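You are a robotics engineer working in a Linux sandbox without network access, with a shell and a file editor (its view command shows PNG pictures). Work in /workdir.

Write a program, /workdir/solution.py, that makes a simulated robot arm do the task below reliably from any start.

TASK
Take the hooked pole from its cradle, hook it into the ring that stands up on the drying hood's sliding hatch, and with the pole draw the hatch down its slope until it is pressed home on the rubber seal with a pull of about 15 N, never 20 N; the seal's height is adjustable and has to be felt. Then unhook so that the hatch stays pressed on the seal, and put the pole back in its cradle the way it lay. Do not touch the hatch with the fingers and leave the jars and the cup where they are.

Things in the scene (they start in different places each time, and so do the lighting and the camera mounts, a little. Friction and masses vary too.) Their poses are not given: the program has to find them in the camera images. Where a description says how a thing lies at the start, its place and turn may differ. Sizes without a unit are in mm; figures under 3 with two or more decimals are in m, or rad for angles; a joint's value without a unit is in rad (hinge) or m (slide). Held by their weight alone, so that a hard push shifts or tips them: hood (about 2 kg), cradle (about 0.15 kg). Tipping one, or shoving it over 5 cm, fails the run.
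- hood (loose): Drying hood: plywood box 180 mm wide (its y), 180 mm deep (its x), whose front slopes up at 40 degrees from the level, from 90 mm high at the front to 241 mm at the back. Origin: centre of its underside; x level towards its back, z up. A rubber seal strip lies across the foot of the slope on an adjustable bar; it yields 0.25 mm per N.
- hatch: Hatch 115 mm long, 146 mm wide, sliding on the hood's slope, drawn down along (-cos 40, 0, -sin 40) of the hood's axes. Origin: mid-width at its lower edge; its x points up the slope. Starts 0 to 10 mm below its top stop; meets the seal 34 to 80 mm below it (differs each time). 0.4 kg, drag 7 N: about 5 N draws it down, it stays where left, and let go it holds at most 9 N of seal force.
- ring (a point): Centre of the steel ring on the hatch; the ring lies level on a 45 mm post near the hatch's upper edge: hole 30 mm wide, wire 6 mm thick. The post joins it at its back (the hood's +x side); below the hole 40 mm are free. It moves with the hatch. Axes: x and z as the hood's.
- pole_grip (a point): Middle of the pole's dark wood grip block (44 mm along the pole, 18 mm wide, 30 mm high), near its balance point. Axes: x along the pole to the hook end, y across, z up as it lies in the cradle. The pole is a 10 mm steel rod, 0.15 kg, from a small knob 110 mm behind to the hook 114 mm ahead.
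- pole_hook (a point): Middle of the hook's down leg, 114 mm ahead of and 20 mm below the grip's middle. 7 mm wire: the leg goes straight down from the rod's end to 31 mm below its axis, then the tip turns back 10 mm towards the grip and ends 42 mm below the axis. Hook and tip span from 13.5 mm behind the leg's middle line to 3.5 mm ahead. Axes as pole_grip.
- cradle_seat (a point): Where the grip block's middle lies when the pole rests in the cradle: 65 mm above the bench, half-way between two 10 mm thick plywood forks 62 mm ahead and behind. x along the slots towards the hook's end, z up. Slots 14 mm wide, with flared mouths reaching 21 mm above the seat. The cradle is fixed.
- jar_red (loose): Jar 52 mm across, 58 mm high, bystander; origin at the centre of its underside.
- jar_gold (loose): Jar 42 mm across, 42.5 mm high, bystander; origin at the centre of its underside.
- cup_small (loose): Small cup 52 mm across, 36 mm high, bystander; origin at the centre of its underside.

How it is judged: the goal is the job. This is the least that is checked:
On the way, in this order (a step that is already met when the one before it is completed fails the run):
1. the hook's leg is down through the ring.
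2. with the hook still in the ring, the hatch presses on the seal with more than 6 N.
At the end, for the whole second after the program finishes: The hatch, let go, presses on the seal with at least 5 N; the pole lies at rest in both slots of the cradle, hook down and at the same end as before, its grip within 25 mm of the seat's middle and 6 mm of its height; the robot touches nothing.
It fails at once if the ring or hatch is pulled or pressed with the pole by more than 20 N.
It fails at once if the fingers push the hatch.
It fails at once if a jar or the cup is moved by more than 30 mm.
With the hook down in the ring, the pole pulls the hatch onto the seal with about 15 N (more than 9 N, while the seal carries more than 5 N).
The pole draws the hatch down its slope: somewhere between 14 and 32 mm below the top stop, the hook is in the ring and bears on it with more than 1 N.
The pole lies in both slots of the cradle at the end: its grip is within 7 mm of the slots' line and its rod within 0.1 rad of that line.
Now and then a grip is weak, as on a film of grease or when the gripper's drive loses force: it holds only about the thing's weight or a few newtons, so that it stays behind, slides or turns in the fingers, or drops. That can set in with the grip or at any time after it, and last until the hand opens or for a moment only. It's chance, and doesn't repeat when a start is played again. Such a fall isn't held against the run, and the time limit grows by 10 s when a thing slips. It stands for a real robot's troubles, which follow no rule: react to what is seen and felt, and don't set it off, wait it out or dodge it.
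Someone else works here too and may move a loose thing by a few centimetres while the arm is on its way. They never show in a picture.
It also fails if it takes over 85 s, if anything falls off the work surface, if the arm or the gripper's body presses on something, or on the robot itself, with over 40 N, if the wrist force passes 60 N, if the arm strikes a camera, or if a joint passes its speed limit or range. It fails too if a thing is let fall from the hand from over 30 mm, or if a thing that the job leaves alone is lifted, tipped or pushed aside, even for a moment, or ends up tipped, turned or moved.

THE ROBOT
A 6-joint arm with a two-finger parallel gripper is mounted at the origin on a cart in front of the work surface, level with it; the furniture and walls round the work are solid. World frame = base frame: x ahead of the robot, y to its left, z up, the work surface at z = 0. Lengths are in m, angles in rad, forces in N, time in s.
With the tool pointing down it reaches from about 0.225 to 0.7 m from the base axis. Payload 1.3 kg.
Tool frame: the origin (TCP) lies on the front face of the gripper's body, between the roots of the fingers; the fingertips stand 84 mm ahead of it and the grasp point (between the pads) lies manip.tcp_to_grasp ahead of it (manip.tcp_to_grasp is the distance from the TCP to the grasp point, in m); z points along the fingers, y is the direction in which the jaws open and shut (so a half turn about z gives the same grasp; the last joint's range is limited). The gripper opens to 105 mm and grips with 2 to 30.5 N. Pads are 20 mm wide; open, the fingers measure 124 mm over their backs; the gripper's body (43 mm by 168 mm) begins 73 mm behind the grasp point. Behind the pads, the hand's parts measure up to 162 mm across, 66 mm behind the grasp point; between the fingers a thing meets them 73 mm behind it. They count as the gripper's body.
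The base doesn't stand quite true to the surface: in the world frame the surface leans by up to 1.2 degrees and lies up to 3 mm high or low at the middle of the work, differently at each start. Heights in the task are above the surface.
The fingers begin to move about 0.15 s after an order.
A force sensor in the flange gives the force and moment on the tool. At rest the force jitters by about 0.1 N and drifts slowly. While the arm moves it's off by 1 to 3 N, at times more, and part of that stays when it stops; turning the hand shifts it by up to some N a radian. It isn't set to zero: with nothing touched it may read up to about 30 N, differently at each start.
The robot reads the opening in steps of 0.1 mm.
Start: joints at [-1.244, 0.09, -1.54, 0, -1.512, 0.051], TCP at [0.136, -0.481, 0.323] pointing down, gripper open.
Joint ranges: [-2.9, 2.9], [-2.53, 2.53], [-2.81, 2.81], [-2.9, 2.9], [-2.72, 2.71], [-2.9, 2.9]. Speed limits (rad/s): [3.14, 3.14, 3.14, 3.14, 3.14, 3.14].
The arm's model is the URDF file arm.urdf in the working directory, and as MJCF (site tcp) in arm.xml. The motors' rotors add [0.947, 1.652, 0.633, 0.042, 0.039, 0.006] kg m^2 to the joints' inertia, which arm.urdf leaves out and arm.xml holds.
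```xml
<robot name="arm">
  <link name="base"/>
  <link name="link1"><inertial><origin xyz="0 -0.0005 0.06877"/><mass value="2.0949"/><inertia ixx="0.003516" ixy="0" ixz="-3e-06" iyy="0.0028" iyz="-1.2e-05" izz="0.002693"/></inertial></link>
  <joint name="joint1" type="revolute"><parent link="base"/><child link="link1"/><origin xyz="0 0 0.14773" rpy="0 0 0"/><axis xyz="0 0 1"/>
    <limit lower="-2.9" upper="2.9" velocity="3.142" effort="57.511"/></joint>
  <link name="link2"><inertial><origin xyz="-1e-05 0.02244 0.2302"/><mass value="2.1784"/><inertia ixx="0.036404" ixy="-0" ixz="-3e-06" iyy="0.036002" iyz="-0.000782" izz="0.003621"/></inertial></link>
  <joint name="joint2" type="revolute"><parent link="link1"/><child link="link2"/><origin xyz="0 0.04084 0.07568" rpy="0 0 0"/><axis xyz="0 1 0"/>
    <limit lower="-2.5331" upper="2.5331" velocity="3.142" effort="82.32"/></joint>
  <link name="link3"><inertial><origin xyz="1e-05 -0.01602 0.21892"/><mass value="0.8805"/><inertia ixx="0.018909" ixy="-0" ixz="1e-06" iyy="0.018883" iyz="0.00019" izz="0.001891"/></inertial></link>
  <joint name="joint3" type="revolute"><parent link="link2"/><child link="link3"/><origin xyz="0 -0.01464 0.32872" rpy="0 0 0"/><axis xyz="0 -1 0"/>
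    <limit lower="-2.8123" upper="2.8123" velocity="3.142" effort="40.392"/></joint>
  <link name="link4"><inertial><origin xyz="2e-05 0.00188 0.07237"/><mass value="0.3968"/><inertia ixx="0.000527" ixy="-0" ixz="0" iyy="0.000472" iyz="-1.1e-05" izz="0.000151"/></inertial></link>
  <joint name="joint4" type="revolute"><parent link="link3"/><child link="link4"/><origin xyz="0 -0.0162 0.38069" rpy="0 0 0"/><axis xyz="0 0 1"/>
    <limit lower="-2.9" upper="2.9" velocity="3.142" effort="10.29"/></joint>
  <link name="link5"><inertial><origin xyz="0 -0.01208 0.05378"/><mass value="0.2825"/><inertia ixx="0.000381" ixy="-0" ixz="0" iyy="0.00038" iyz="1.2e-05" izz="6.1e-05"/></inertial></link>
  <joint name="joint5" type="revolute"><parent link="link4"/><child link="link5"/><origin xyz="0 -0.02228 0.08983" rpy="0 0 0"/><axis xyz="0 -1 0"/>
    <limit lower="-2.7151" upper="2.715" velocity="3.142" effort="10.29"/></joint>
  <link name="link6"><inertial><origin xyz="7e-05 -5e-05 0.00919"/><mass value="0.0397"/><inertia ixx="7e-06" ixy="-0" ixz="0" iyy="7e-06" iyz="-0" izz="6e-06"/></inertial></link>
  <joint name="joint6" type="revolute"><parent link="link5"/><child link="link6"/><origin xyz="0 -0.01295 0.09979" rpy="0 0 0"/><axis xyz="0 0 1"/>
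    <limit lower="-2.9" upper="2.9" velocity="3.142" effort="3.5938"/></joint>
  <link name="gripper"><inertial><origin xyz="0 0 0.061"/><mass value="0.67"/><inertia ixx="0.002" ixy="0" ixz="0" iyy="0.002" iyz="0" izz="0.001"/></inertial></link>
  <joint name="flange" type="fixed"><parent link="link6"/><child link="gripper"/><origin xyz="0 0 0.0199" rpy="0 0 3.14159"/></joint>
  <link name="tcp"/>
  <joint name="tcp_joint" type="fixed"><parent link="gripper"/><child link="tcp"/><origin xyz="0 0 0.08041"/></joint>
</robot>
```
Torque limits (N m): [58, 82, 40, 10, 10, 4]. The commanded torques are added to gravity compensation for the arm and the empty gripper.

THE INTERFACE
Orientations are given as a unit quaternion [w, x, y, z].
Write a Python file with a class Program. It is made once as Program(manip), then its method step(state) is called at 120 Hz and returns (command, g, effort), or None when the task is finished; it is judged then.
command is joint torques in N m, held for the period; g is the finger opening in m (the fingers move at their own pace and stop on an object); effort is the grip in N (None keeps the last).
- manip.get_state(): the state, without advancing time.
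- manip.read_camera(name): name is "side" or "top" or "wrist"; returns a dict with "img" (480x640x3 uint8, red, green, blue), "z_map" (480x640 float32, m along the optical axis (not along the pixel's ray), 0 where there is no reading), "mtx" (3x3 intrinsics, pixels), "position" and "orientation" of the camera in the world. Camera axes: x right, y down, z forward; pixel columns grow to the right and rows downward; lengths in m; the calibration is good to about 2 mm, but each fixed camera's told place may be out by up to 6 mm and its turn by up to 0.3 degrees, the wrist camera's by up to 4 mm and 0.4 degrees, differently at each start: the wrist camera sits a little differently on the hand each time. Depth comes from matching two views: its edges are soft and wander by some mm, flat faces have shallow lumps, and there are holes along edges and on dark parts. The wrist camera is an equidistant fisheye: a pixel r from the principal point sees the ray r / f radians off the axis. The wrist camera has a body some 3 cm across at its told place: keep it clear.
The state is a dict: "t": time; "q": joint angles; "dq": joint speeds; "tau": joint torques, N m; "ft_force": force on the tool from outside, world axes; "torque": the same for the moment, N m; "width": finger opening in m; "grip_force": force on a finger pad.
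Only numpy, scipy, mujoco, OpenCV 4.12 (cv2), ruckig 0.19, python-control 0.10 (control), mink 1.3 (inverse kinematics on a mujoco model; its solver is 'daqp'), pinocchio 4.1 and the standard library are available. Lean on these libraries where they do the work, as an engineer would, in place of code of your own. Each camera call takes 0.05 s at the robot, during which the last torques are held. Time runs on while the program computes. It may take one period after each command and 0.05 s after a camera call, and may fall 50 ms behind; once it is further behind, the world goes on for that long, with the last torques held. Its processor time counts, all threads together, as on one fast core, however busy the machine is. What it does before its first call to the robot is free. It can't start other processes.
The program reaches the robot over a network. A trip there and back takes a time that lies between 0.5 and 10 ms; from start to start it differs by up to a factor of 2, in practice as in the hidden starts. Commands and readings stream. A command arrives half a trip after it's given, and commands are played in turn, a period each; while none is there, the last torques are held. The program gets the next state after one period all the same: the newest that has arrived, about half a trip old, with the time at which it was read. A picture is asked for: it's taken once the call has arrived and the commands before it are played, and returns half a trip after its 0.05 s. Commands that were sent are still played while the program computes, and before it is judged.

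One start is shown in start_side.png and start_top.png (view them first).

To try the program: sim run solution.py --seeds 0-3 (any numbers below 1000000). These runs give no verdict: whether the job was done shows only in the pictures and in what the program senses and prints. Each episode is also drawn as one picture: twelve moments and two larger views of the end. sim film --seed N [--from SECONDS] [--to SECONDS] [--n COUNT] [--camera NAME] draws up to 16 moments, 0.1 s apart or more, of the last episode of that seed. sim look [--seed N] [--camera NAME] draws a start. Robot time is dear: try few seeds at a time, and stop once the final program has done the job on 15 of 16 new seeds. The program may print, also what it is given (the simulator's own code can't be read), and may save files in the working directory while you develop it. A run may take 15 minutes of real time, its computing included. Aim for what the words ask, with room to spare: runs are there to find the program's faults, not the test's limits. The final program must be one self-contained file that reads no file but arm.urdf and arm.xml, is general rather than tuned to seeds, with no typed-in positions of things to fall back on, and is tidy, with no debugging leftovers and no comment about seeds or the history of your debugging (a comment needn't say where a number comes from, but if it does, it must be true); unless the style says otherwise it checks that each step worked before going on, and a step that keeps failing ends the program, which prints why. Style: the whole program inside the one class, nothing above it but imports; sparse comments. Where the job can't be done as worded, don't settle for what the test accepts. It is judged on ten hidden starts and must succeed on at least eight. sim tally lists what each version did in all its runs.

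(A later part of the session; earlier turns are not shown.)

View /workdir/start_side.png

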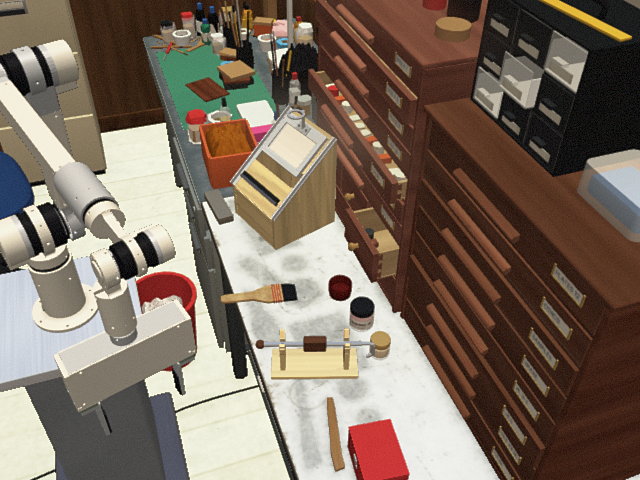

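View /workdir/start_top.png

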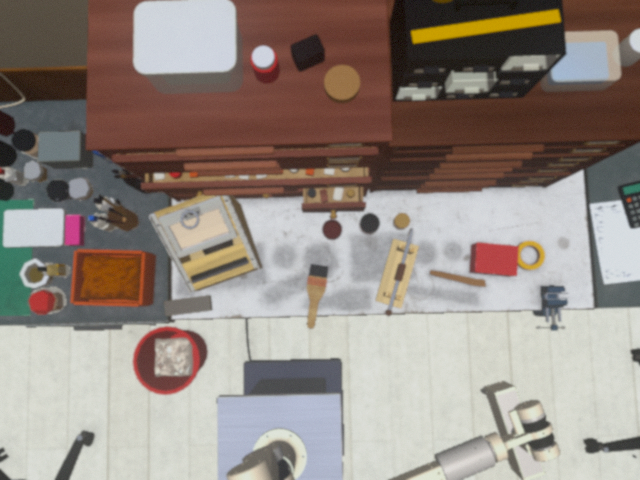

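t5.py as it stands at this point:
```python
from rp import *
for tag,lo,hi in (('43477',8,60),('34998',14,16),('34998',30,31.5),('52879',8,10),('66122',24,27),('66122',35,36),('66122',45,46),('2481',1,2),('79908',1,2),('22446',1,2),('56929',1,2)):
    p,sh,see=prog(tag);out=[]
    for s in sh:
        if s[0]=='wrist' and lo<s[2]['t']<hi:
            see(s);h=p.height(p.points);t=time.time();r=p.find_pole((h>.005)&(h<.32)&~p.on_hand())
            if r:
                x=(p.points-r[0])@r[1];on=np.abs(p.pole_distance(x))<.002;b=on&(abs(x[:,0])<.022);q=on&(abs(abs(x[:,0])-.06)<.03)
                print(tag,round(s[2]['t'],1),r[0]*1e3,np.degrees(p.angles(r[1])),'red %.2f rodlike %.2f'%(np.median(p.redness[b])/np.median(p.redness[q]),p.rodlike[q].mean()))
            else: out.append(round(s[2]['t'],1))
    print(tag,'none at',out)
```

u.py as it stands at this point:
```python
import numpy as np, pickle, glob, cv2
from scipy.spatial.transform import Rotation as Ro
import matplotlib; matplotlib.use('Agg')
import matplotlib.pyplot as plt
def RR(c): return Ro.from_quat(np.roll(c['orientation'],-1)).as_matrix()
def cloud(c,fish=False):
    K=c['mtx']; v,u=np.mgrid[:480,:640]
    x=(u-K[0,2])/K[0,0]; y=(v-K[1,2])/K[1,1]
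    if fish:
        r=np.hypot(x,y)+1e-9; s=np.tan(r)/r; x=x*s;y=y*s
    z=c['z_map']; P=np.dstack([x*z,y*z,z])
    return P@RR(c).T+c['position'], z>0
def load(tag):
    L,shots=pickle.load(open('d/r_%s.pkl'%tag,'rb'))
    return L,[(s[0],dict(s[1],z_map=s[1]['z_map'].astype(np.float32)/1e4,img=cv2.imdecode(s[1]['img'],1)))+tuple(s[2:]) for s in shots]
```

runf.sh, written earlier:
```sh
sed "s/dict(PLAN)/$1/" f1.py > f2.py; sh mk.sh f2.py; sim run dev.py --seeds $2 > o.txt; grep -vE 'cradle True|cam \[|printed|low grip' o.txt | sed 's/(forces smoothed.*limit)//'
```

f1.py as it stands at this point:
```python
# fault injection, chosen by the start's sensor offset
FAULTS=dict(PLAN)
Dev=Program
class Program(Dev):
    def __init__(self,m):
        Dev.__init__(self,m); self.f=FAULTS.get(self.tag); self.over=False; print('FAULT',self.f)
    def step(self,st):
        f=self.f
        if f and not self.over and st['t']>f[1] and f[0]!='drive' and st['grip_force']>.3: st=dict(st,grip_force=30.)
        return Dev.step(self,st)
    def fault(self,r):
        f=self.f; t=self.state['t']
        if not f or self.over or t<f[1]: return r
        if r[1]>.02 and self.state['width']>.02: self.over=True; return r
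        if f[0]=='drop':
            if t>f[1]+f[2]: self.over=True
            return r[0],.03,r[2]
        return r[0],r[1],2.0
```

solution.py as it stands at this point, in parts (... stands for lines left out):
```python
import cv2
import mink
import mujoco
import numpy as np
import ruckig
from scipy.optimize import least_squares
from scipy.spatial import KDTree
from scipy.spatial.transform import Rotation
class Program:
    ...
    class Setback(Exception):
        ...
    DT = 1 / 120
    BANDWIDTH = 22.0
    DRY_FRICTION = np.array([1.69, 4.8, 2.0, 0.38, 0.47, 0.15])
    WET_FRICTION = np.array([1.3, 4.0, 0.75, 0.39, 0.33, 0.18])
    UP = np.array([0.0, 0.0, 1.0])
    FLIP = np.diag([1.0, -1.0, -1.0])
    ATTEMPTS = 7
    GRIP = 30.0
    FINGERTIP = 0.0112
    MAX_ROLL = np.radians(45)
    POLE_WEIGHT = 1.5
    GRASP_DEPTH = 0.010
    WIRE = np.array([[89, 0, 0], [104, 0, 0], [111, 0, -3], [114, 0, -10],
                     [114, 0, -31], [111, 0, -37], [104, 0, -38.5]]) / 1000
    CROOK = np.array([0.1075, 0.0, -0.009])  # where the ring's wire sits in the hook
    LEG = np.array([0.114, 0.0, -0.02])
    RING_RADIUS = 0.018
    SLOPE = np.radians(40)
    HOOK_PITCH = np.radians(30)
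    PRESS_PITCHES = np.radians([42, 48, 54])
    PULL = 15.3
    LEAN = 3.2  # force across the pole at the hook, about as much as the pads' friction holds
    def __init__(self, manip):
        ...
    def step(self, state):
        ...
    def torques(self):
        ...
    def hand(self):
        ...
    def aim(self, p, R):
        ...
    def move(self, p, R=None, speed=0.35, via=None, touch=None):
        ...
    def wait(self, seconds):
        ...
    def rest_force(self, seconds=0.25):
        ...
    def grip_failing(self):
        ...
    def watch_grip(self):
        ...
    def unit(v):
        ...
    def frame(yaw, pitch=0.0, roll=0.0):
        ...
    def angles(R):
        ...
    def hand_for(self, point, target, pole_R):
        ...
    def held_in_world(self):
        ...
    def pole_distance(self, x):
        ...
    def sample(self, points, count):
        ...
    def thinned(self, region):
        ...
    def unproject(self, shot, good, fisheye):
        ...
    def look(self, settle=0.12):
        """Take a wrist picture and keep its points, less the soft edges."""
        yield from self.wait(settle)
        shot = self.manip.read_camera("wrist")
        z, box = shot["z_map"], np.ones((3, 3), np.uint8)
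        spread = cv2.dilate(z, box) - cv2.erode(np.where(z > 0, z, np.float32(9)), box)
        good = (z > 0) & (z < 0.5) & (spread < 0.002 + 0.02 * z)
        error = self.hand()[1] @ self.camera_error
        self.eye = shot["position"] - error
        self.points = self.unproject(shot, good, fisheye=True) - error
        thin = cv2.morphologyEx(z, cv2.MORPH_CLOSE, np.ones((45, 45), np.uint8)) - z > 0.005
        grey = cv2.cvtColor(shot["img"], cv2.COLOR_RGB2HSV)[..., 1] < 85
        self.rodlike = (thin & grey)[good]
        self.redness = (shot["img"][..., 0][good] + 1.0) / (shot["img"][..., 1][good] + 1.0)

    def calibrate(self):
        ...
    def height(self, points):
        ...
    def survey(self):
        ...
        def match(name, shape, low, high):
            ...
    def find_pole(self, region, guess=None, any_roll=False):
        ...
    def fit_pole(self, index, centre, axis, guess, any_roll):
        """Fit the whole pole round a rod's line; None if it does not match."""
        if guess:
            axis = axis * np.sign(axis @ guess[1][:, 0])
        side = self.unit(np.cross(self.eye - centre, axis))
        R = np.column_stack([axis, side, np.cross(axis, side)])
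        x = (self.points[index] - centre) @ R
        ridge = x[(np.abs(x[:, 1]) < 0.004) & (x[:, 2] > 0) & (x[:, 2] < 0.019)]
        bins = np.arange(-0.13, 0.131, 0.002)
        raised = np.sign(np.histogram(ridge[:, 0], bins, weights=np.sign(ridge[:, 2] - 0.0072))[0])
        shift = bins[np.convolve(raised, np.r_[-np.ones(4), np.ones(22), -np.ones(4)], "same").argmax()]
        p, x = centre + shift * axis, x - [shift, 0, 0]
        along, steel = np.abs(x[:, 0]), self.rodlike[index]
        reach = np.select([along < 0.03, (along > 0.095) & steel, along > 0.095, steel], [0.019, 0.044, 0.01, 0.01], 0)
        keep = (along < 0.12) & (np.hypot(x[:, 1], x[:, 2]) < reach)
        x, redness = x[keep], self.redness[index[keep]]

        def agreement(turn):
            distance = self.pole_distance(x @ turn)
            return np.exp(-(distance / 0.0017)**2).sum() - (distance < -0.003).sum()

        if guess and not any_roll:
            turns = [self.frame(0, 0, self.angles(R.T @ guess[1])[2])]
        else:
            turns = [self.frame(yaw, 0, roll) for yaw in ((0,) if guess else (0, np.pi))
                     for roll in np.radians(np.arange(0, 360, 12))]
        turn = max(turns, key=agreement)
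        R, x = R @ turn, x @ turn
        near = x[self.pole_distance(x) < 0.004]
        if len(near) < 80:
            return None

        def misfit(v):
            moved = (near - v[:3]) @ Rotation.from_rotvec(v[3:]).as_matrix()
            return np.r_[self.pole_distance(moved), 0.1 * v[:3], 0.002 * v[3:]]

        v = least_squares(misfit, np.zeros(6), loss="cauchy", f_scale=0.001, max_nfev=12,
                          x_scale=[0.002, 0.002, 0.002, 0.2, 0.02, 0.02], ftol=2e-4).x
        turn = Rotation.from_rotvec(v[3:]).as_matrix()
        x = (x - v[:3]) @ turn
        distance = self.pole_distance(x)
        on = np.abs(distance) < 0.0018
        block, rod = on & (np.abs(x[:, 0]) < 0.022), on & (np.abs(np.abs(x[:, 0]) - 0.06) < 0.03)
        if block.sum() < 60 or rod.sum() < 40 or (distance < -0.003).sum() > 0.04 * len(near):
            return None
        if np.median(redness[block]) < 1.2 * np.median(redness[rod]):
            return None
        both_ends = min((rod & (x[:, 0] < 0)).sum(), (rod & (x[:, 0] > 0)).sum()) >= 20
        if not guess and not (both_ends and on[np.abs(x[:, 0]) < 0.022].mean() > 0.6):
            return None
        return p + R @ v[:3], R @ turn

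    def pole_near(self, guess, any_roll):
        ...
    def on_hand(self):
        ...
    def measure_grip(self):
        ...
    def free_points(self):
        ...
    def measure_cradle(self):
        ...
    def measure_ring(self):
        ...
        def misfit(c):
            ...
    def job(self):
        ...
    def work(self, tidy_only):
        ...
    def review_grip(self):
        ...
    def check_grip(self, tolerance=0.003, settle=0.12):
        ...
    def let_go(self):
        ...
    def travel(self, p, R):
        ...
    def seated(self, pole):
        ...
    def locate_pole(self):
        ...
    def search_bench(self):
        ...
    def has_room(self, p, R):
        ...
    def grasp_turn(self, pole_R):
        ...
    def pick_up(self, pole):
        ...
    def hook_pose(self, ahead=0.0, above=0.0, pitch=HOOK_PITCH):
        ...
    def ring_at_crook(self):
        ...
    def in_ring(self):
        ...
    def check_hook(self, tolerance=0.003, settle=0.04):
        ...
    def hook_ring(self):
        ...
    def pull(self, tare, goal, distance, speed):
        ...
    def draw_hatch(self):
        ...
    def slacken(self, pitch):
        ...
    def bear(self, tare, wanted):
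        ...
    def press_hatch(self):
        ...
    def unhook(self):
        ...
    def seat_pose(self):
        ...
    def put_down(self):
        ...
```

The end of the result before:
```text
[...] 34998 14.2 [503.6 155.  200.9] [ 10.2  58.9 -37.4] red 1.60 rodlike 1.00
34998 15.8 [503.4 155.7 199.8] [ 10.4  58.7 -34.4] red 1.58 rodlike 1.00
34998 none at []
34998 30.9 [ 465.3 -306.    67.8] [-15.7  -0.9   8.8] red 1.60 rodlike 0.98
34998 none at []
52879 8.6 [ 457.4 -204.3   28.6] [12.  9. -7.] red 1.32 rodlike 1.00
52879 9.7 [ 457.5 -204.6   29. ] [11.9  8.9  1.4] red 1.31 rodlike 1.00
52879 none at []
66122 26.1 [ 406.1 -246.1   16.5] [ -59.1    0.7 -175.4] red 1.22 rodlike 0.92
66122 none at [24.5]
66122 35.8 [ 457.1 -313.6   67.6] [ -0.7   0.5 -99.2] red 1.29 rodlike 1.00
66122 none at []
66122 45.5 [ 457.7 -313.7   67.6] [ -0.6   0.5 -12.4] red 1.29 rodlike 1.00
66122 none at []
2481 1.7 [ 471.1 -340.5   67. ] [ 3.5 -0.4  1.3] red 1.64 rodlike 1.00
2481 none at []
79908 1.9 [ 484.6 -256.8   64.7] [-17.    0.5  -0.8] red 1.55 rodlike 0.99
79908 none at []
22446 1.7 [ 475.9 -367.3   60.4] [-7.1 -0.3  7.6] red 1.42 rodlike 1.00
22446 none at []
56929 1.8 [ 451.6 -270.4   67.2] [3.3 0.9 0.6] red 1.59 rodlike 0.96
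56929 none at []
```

```bash
cd /workdir; python3 - <<'E'
s=open('solution.py').read()
def rep(a,b,n=1):
    global s
    assert s.count(a)==n,(a,s.count(a))
    s=s.replace(a,b)
rep('''(shot["img"][..., 1][good] + 1.0)''','''(shot["img"][..., 2][good] + 1.0)''')
rep('''        if np.median(redness[block]) < 1.2 * np.median(redness[rod]):
            return None
        both_ends = min((rod & (x[:, 0] < 0)).sum(), (rod & (x[:, 0] > 0)).sum()) >= 20
        if not guess and not (both_ends and on[np.abs(x[:, 0]) < 0.022].mean() > 0.6):
            return None
''','''        wooden = np.median(redness[block]) > 1.2 * np.median(redness[rod]) and on[np.abs(x[:, 0]) < 0.022].mean() > 0.6
        both_ends = min((rod & (x[:, 0] < 0)).sum(), (rod & (x[:, 0] > 0)).sum()) >= 20
        if not (guess or (wooden and both_ends)):
            return None
''')
open('solution.py','w').write(s)
E
OMP_NUM_THREADS=1 python3 t5.py; python3 - <<'E'
from u import *
for f in glob.glob('d/r_*'):
    tag=f[4:-4]
    if '_' in tag: continue
    L,sh=load(tag);o=[]
    for s in sh:
        if s[3] is not None: o.append(np.percentile(cv2.cvtColor(s[1]['img'][100:200,310:360],cv2.COLOR_RGB2HSV)[...,1][(s[1]['z_map'][100:200,310:360]<.125)],70) if (s[1]['z_map'][100:200,310:360]<.125).any() else 0)
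    print(tag,np.max(o),np.median(o))
L,sh=load('66122');cv2.imwrite('a.png',np.hstack([s[1]['img'] for s in sh if 24<s[2]['t']<27])[...,::-1])
E
```

View /workdir/a.png

```text
43477 none at [9.2, 10.2, 12.0, 13.5, 15.0, 16.4, 18.0, 19.5, 20.5, 22.4, 25.1, 27.6, 30.9, 34.7, 36.2, 39.7, 40.6, 42.5, 45.3, 46.8, 49.3, 50.3, 52.1, 54.9]
34998 14.2 [503.6 155.  200.9] [ 10.2  58.9 -37.4] red 2.42 rodlike 1.00
34998 15.8 [503.4 155.7 199.8] [ 10.4  58.7 -34.4] red 2.39 rodlike 1.00
34998 none at []
34998 30.9 [ 465.3 -306.    67.8] [-15.7  -0.9   8.8] red 2.52 rodlike 0.98
34998 none at []
52879 8.6 [ 457.4 -204.3   28.6] [12.  9. -7.] red 1.54 rodlike 1.00
52879 9.7 [ 457.5 -204.6   29. ] [11.9  8.9  1.4] red 1.56 rodlike 1.00
52879 none at []
66122 24.5 [ 405.  -246.1   16. ] [ -59.     0.4 -177.6] red 1.45 rodlike 0.90
66122 26.1 [ 406.1 -246.1   16.5] [ -59.1    0.7 -175.4] red 1.53 rodlike 0.92
66122 none at []
66122 35.8 [ 457.1 -313.6   67.6] [ -0.7   0.5 -99.2] red 1.79 rodlike 1.00
66122 none at []
66122 45.5 [ 457.7 -313.7   67.6] [ -0.6   0.5 -12.4] red 1.81 rodlike 1.00
66122 none at []
2481 1.7 [ 471.1 -340.5   67. ] [ 3.5 -0.4  1.3] red 2.39 rodlike 1.00
2481 none at []
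79908 1.9 [ 484.6 -256.8   64.7] [-17.    0.5  -0.8] red 2.48 rodlike 0.99
79908 none at []
22446 1.7 [ 475.9 -367.3   60.4] [-7.1 -0.3  7.6] red 1.95 rodlike 1.00
22446 none at []
56929 1.8 [ 451.6 -270.4   67.2] [3.3 0.9 0.6] red 2.51 rodlike 0.96
56929 none at []
66122 19.0 13.5
43477 15.0 15.0
56929 18.0 13.0
34998 16.0 11.0
79908 16.0 9.0
52879 24.0 15.0
2481 35.0 28.0
22446 14.0 13.0
```

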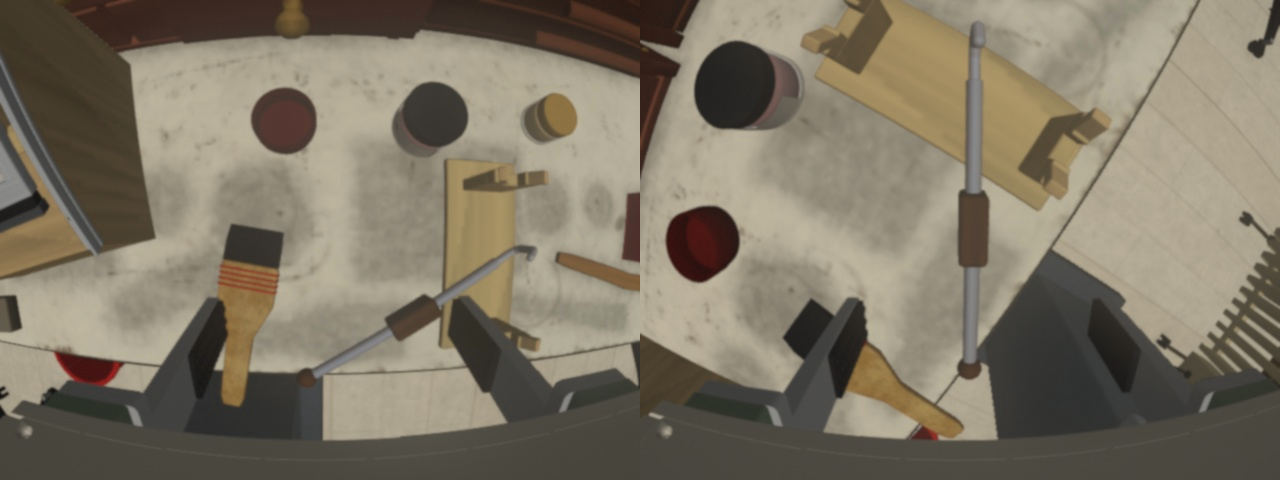

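```bash
cd /workdir; python3 - <<'E'
t=open('f1.py').read()
t=t.replace("        if f[0]=='drop':","        if f[0]=='moment' and t>f[1]+f[2]: self.over=True\n        if f[0]=='drop':")
t=t.replace("    def step(self,st):","""    def bear(self,tare,wanted):
        if self.f and self.f[1]>500 and np.linalg.norm(wanted)>self.f[1]/100: self.f=(self.f[0],self.state['t'])+self.f[2:]; print('onset',self.f)
        Dev.bear(self,tare,wanted)
    def step(self,st):""")
open('f1.py','w').write(t)
E
rm d/r_*; sh runf.sh "{'4038':('grease',1000),'121463':('moment',1400,.25),'22632':('drop',1400,.3),'52491':('drop',6.2,.3)}" 0-2,4-6
```

```text
seed 0: ran (29.72 s, 0.92 s of it while the program computed)
  peaks : {'wrist_N': 13.66, 'joint_speed': 0.39}
    tag 53820
    FAULT None
    1.7 pole (array([ 455.2, -332.9,   67.5]), array([-8.7, -0.2,  4.1]))
    7.5 ring True [581.  120.7 288.1] [-16.6  -4.2   3.9] yaw 9.1 slope 40.1
    8.1 ring True [581.5 120.5 288. ] [ 0.5 -0.2 -0.1] yaw 9.2 slope 40.0
    Pressed with 14.7 N along the slope.
    19.5 grip [ 0.2  0.3 -9.2] [ 0.2  1.3 -0. ] shift 1.6 cpu 0.04
    28.3 pole (array([ 456.6, -331.1,   67.5]), array([-8.7, -0.2, -2. ]))
    Done: the hatch is on its seal and the pole is in its cradle.
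seed 1: ran (28.81 s, 0.79 s of it while the program computed)
  peaks : {'wrist_N': 12.65, 'joint_speed': 0.36}
    tag 14719
    FAULT None
    1.8 pole (array([ 457.3, -305.5,   68.1]), array([-14.6,  -1. ,   3.8]))
    7.2 grip [-1.5  0.3 -8.1] [0.1 0.6 0. ] shift 2.4 cpu 0.04
    7.2 ring True [592.1  50.2 284.2] [ -0.6 -11.7   6.1] yaw 3.8 slope 39.1
    8.0 ring True [592.5  50.3 284.3] [0.4 0.1 0.1] yaw 3.7 slope 38.9
    Pressed with 13.9 N along the slope.
    18.9 grip [-1.2  0.2 -8.1] [0.  1.5 0. ] shift 1.2 cpu 0.04
    27.5 pole (array([ 460.1, -304.6,   68.1]), array([-14.6,  -1. ,  -4.9]))
    Done: the hatch is on its seal and the pole is in its cradle.
seed 2: ran (59.12 s, 1.58 s of it while the program computed)
  peaks : {'wrist_N': 13.66, 'joint_speed': 0.44}
    tag 4038
    FAULT ('grease', 1000)
    1.8 pole (array([ 458.3, -327.8,   63. ]), array([-20.5,  -0.1,   1. ]))
    7.5 ring True [575.8  72.8 286. ] [-10.   -7.9  -2.8] yaw 1.3 slope 40.1
    8.2 ring True [576.2  72.4 286.1] [ 0.4 -0.4  0.1] yaw 1.5 slope 40.1
    onset ('grease', 16.75)
    Pressed with 8.5 N along the slope.
    17.4 grip [ 4.8  0.2 -9. ] [0.1 4.7 0. ] shift 6.3 cpu 0.06
    Pressed with 5.0 N along the slope.
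    20.6 grip [11.6  0.2 -8.5] [0.  8.3 0. ] shift 6.9 cpu 0.05
    Setback at 20.6 s: the hatch is not yet on the seal.
    24.5 ring True [541.2  71.5 256.9] [ 0.2 -0.   0. ] yaw 1.3 slope 40.3
    25.2 ring True [541.4  71.4 256.9] [ 0.2 -0.   0. ] yaw 1.5 slope 40.2
    27.4 grip [14.1  0.3 -8.6] [-0.1 10.6  0. ] shift 3.1 cpu 0.05
    Setback at 27.4 s: the pole moved in the fingers.
    27.7 ring False [541.5  72.1 256.8] [0. 0. 0.] yaw 1.5 slope 40.2
    35.8 pole (array([ 463. , -328.6,   63.1]), array([-20.5,  -0.1,  -0.7]))
    41.4 ring True [541.3  71.4 256.6] [ 0.   0.  -0.2] yaw 1.5 slope 40.1
    42.1 ring True [541.1  71.8 256.5] [-0.2  0.3 -0.1] yaw 1.4 slope 40.1
    Pressed with 14.8 N along the slope.
    57.7 pole (array([ 462.7, -329.4,   63. ]), array([-20.7,  -0.1,   0.3]))
    Done: the hatch is on its seal and the pole is in its cradle.
seed 4: ran (50.05 s, 1.25 s of it while the program computed)
  peaks : {'wrist_N': 14.23, 'joint_speed': 0.43}
    tag 121463
    FAULT ('moment', 1400, 0.25)
    1.7 pole (array([ 458.4, -328. ,   71.2]), array([-5.2, -0.7, -0.1]))
    7.4 ring True [579.7 126.5 284.6] [ -7.9 -11.2   7.7] yaw 14.3 slope 39.3
    8.1 ring True [579.7 126.3 284.6] [ 0.  -0.2 -0. ] yaw 14.4 slope 39.1
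    onset ('moment', 17.025, 0.25)
    Pressed with 11.5 N along the slope.
    17.6 grip [10.3  0.1 -8.2] [0.2 5.1 0. ] shift 10.5 cpu 0.06
    Setback at 17.6 s: the pole moved in the fingers.
    26.5 pole (array([ 460. , -326.9,   71.2]), array([-4.8, -0.8,  0.1]))
    32.1 ring True [543.  117.  253.4] [-0.1  0.1 -0.1] yaw 14.2 slope 39.4
    32.9 ring True [542.8 117.1 253.4] [-0.1  0.  -0.1] yaw 14.3 slope 39.2
    Pressed with 14.9 N along the slope.
    39.8 grip [-0.1  0.3 -9.8] [0.2 1.  0. ] shift 1.0 cpu 0.05
    48.6 pole (array([ 459.6, -326.9,   71.2]), array([-5. , -0.8, -0.2]))
    Done: the hatch is on its seal and the pole is in its cradle.
seed 5: ran (58.7 s, 1.41 s of it while the program computed)
  peaks : {'wrist_N': 14.24, 'joint_speed': 0.55}
    tag 22632
    FAULT ('drop', 1400, 0.3)
    1.8 pole (array([ 492.6, -356.3,   61.6]), array([-21. ,  -0.3,   3.6]))
    7.7 ring True [585.2 135.9 287.4] [-6.7 -3.8  4.5] yaw 6.2 slope 40.1
    8.3 ring True [585.1 135.8 287.4] [-0.1 -0.1  0. ] yaw 6.2 slope 40.2
    onset ('drop', 16.175, 0.3)
    Setback at 16.4 s: the grip gave way.
    16.7 grip [ 3.2 -1.3 29. ] [ 1.2 22.   0. ] shift 39.6 cpu 0.06
    Setback at 16.8 s: the grip gave way.
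    18.9 pole (array([486.2, 127.8, 173.6]), array([  9.2,  63.5, -36.4]))
    20.2 pole (array([485.9, 128.6, 172.9]), array([  9.7,  63.5, -32.3]))
    22.4 grip [0.3 0.7 2.6] [-7.4 15.8  0. ] shift 3.3 cpu 0.04
    34.8 pole (array([ 501.8, -358.7,   61.7]), array([-14.2,  -0.2,   7.4]))
    40.7 ring True [559.9 133.1 266.1] [-0.6 -0.  -0.7] yaw 6.1 slope 40.0
    41.4 ring True [560.1 133.1 266.2] [0.1 0.1 0.1] yaw 6.3 slope 40.0
    Pressed with 15.2 N along the slope.
    57.3 pole (array([ 500.9, -357.8,   61.7]), array([-15.9,  -0.3,  -3.8]))
    Done: the hatch is on its seal and the pole is in its cradle.
seed 6: ran (47.31 s, 1.06 s of it while the program computed)
  peaks : {'wrist_N': 14.36, 'joint_speed': 0.47}
    tag 52491
    FAULT ('drop', 6.2, 0.3)
    1.8 pole (array([ 462.7, -304.6,   69.1]), array([13.1, -0.9, -1.1]))
    Setback at 6.6 s: the grip gave way.
    6.9 grip None
    Setback at 7.0 s: the grip gave way.
    9.3 pole (array([ 444.2, -118.2,   22.6]), array([ 30.6,  -0.7, -89.4]))
    10.5 pole (array([ 444.7, -119.4,   22.9]), array([ 30.4,  -0.7, -89.3]))
    19.8 pole (array([ 459.4, -307.4,   69.4]), array([ 13.1,  -0.9, -19.8]))
    25.6 ring True [587.6 150.7 288.2] [-6.3 -1.1  2.7] yaw 11.2 slope 39.0
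    26.3 ring True [587.7 150.8 288.3] [0.1 0.1 0.1] yaw 11.1 slope 39.2
    Pressed with 14.7 N along the slope.
    45.9 pole (array([ 458.4, -305.1,   69.2]), array([13.3, -0.8,  1.7]))
    Done: the hatch is on its seal and the pole is in its cradle.
seed 0 drawn, picture: /workdir/pics/film_47_0.png
seed 1 drawn, picture: /workdir/pics/film_47_1.png
seed 2 drawn, picture: /workdir/pics/film_47_2.png
seed 4 drawn, picture: /workdir/pics/film_47_4.png
seed 5 drawn, picture: /workdir/pics/film_47_5.png
seed 6 drawn, picture: /workdir/pics/film_47_6.png
6 run
```

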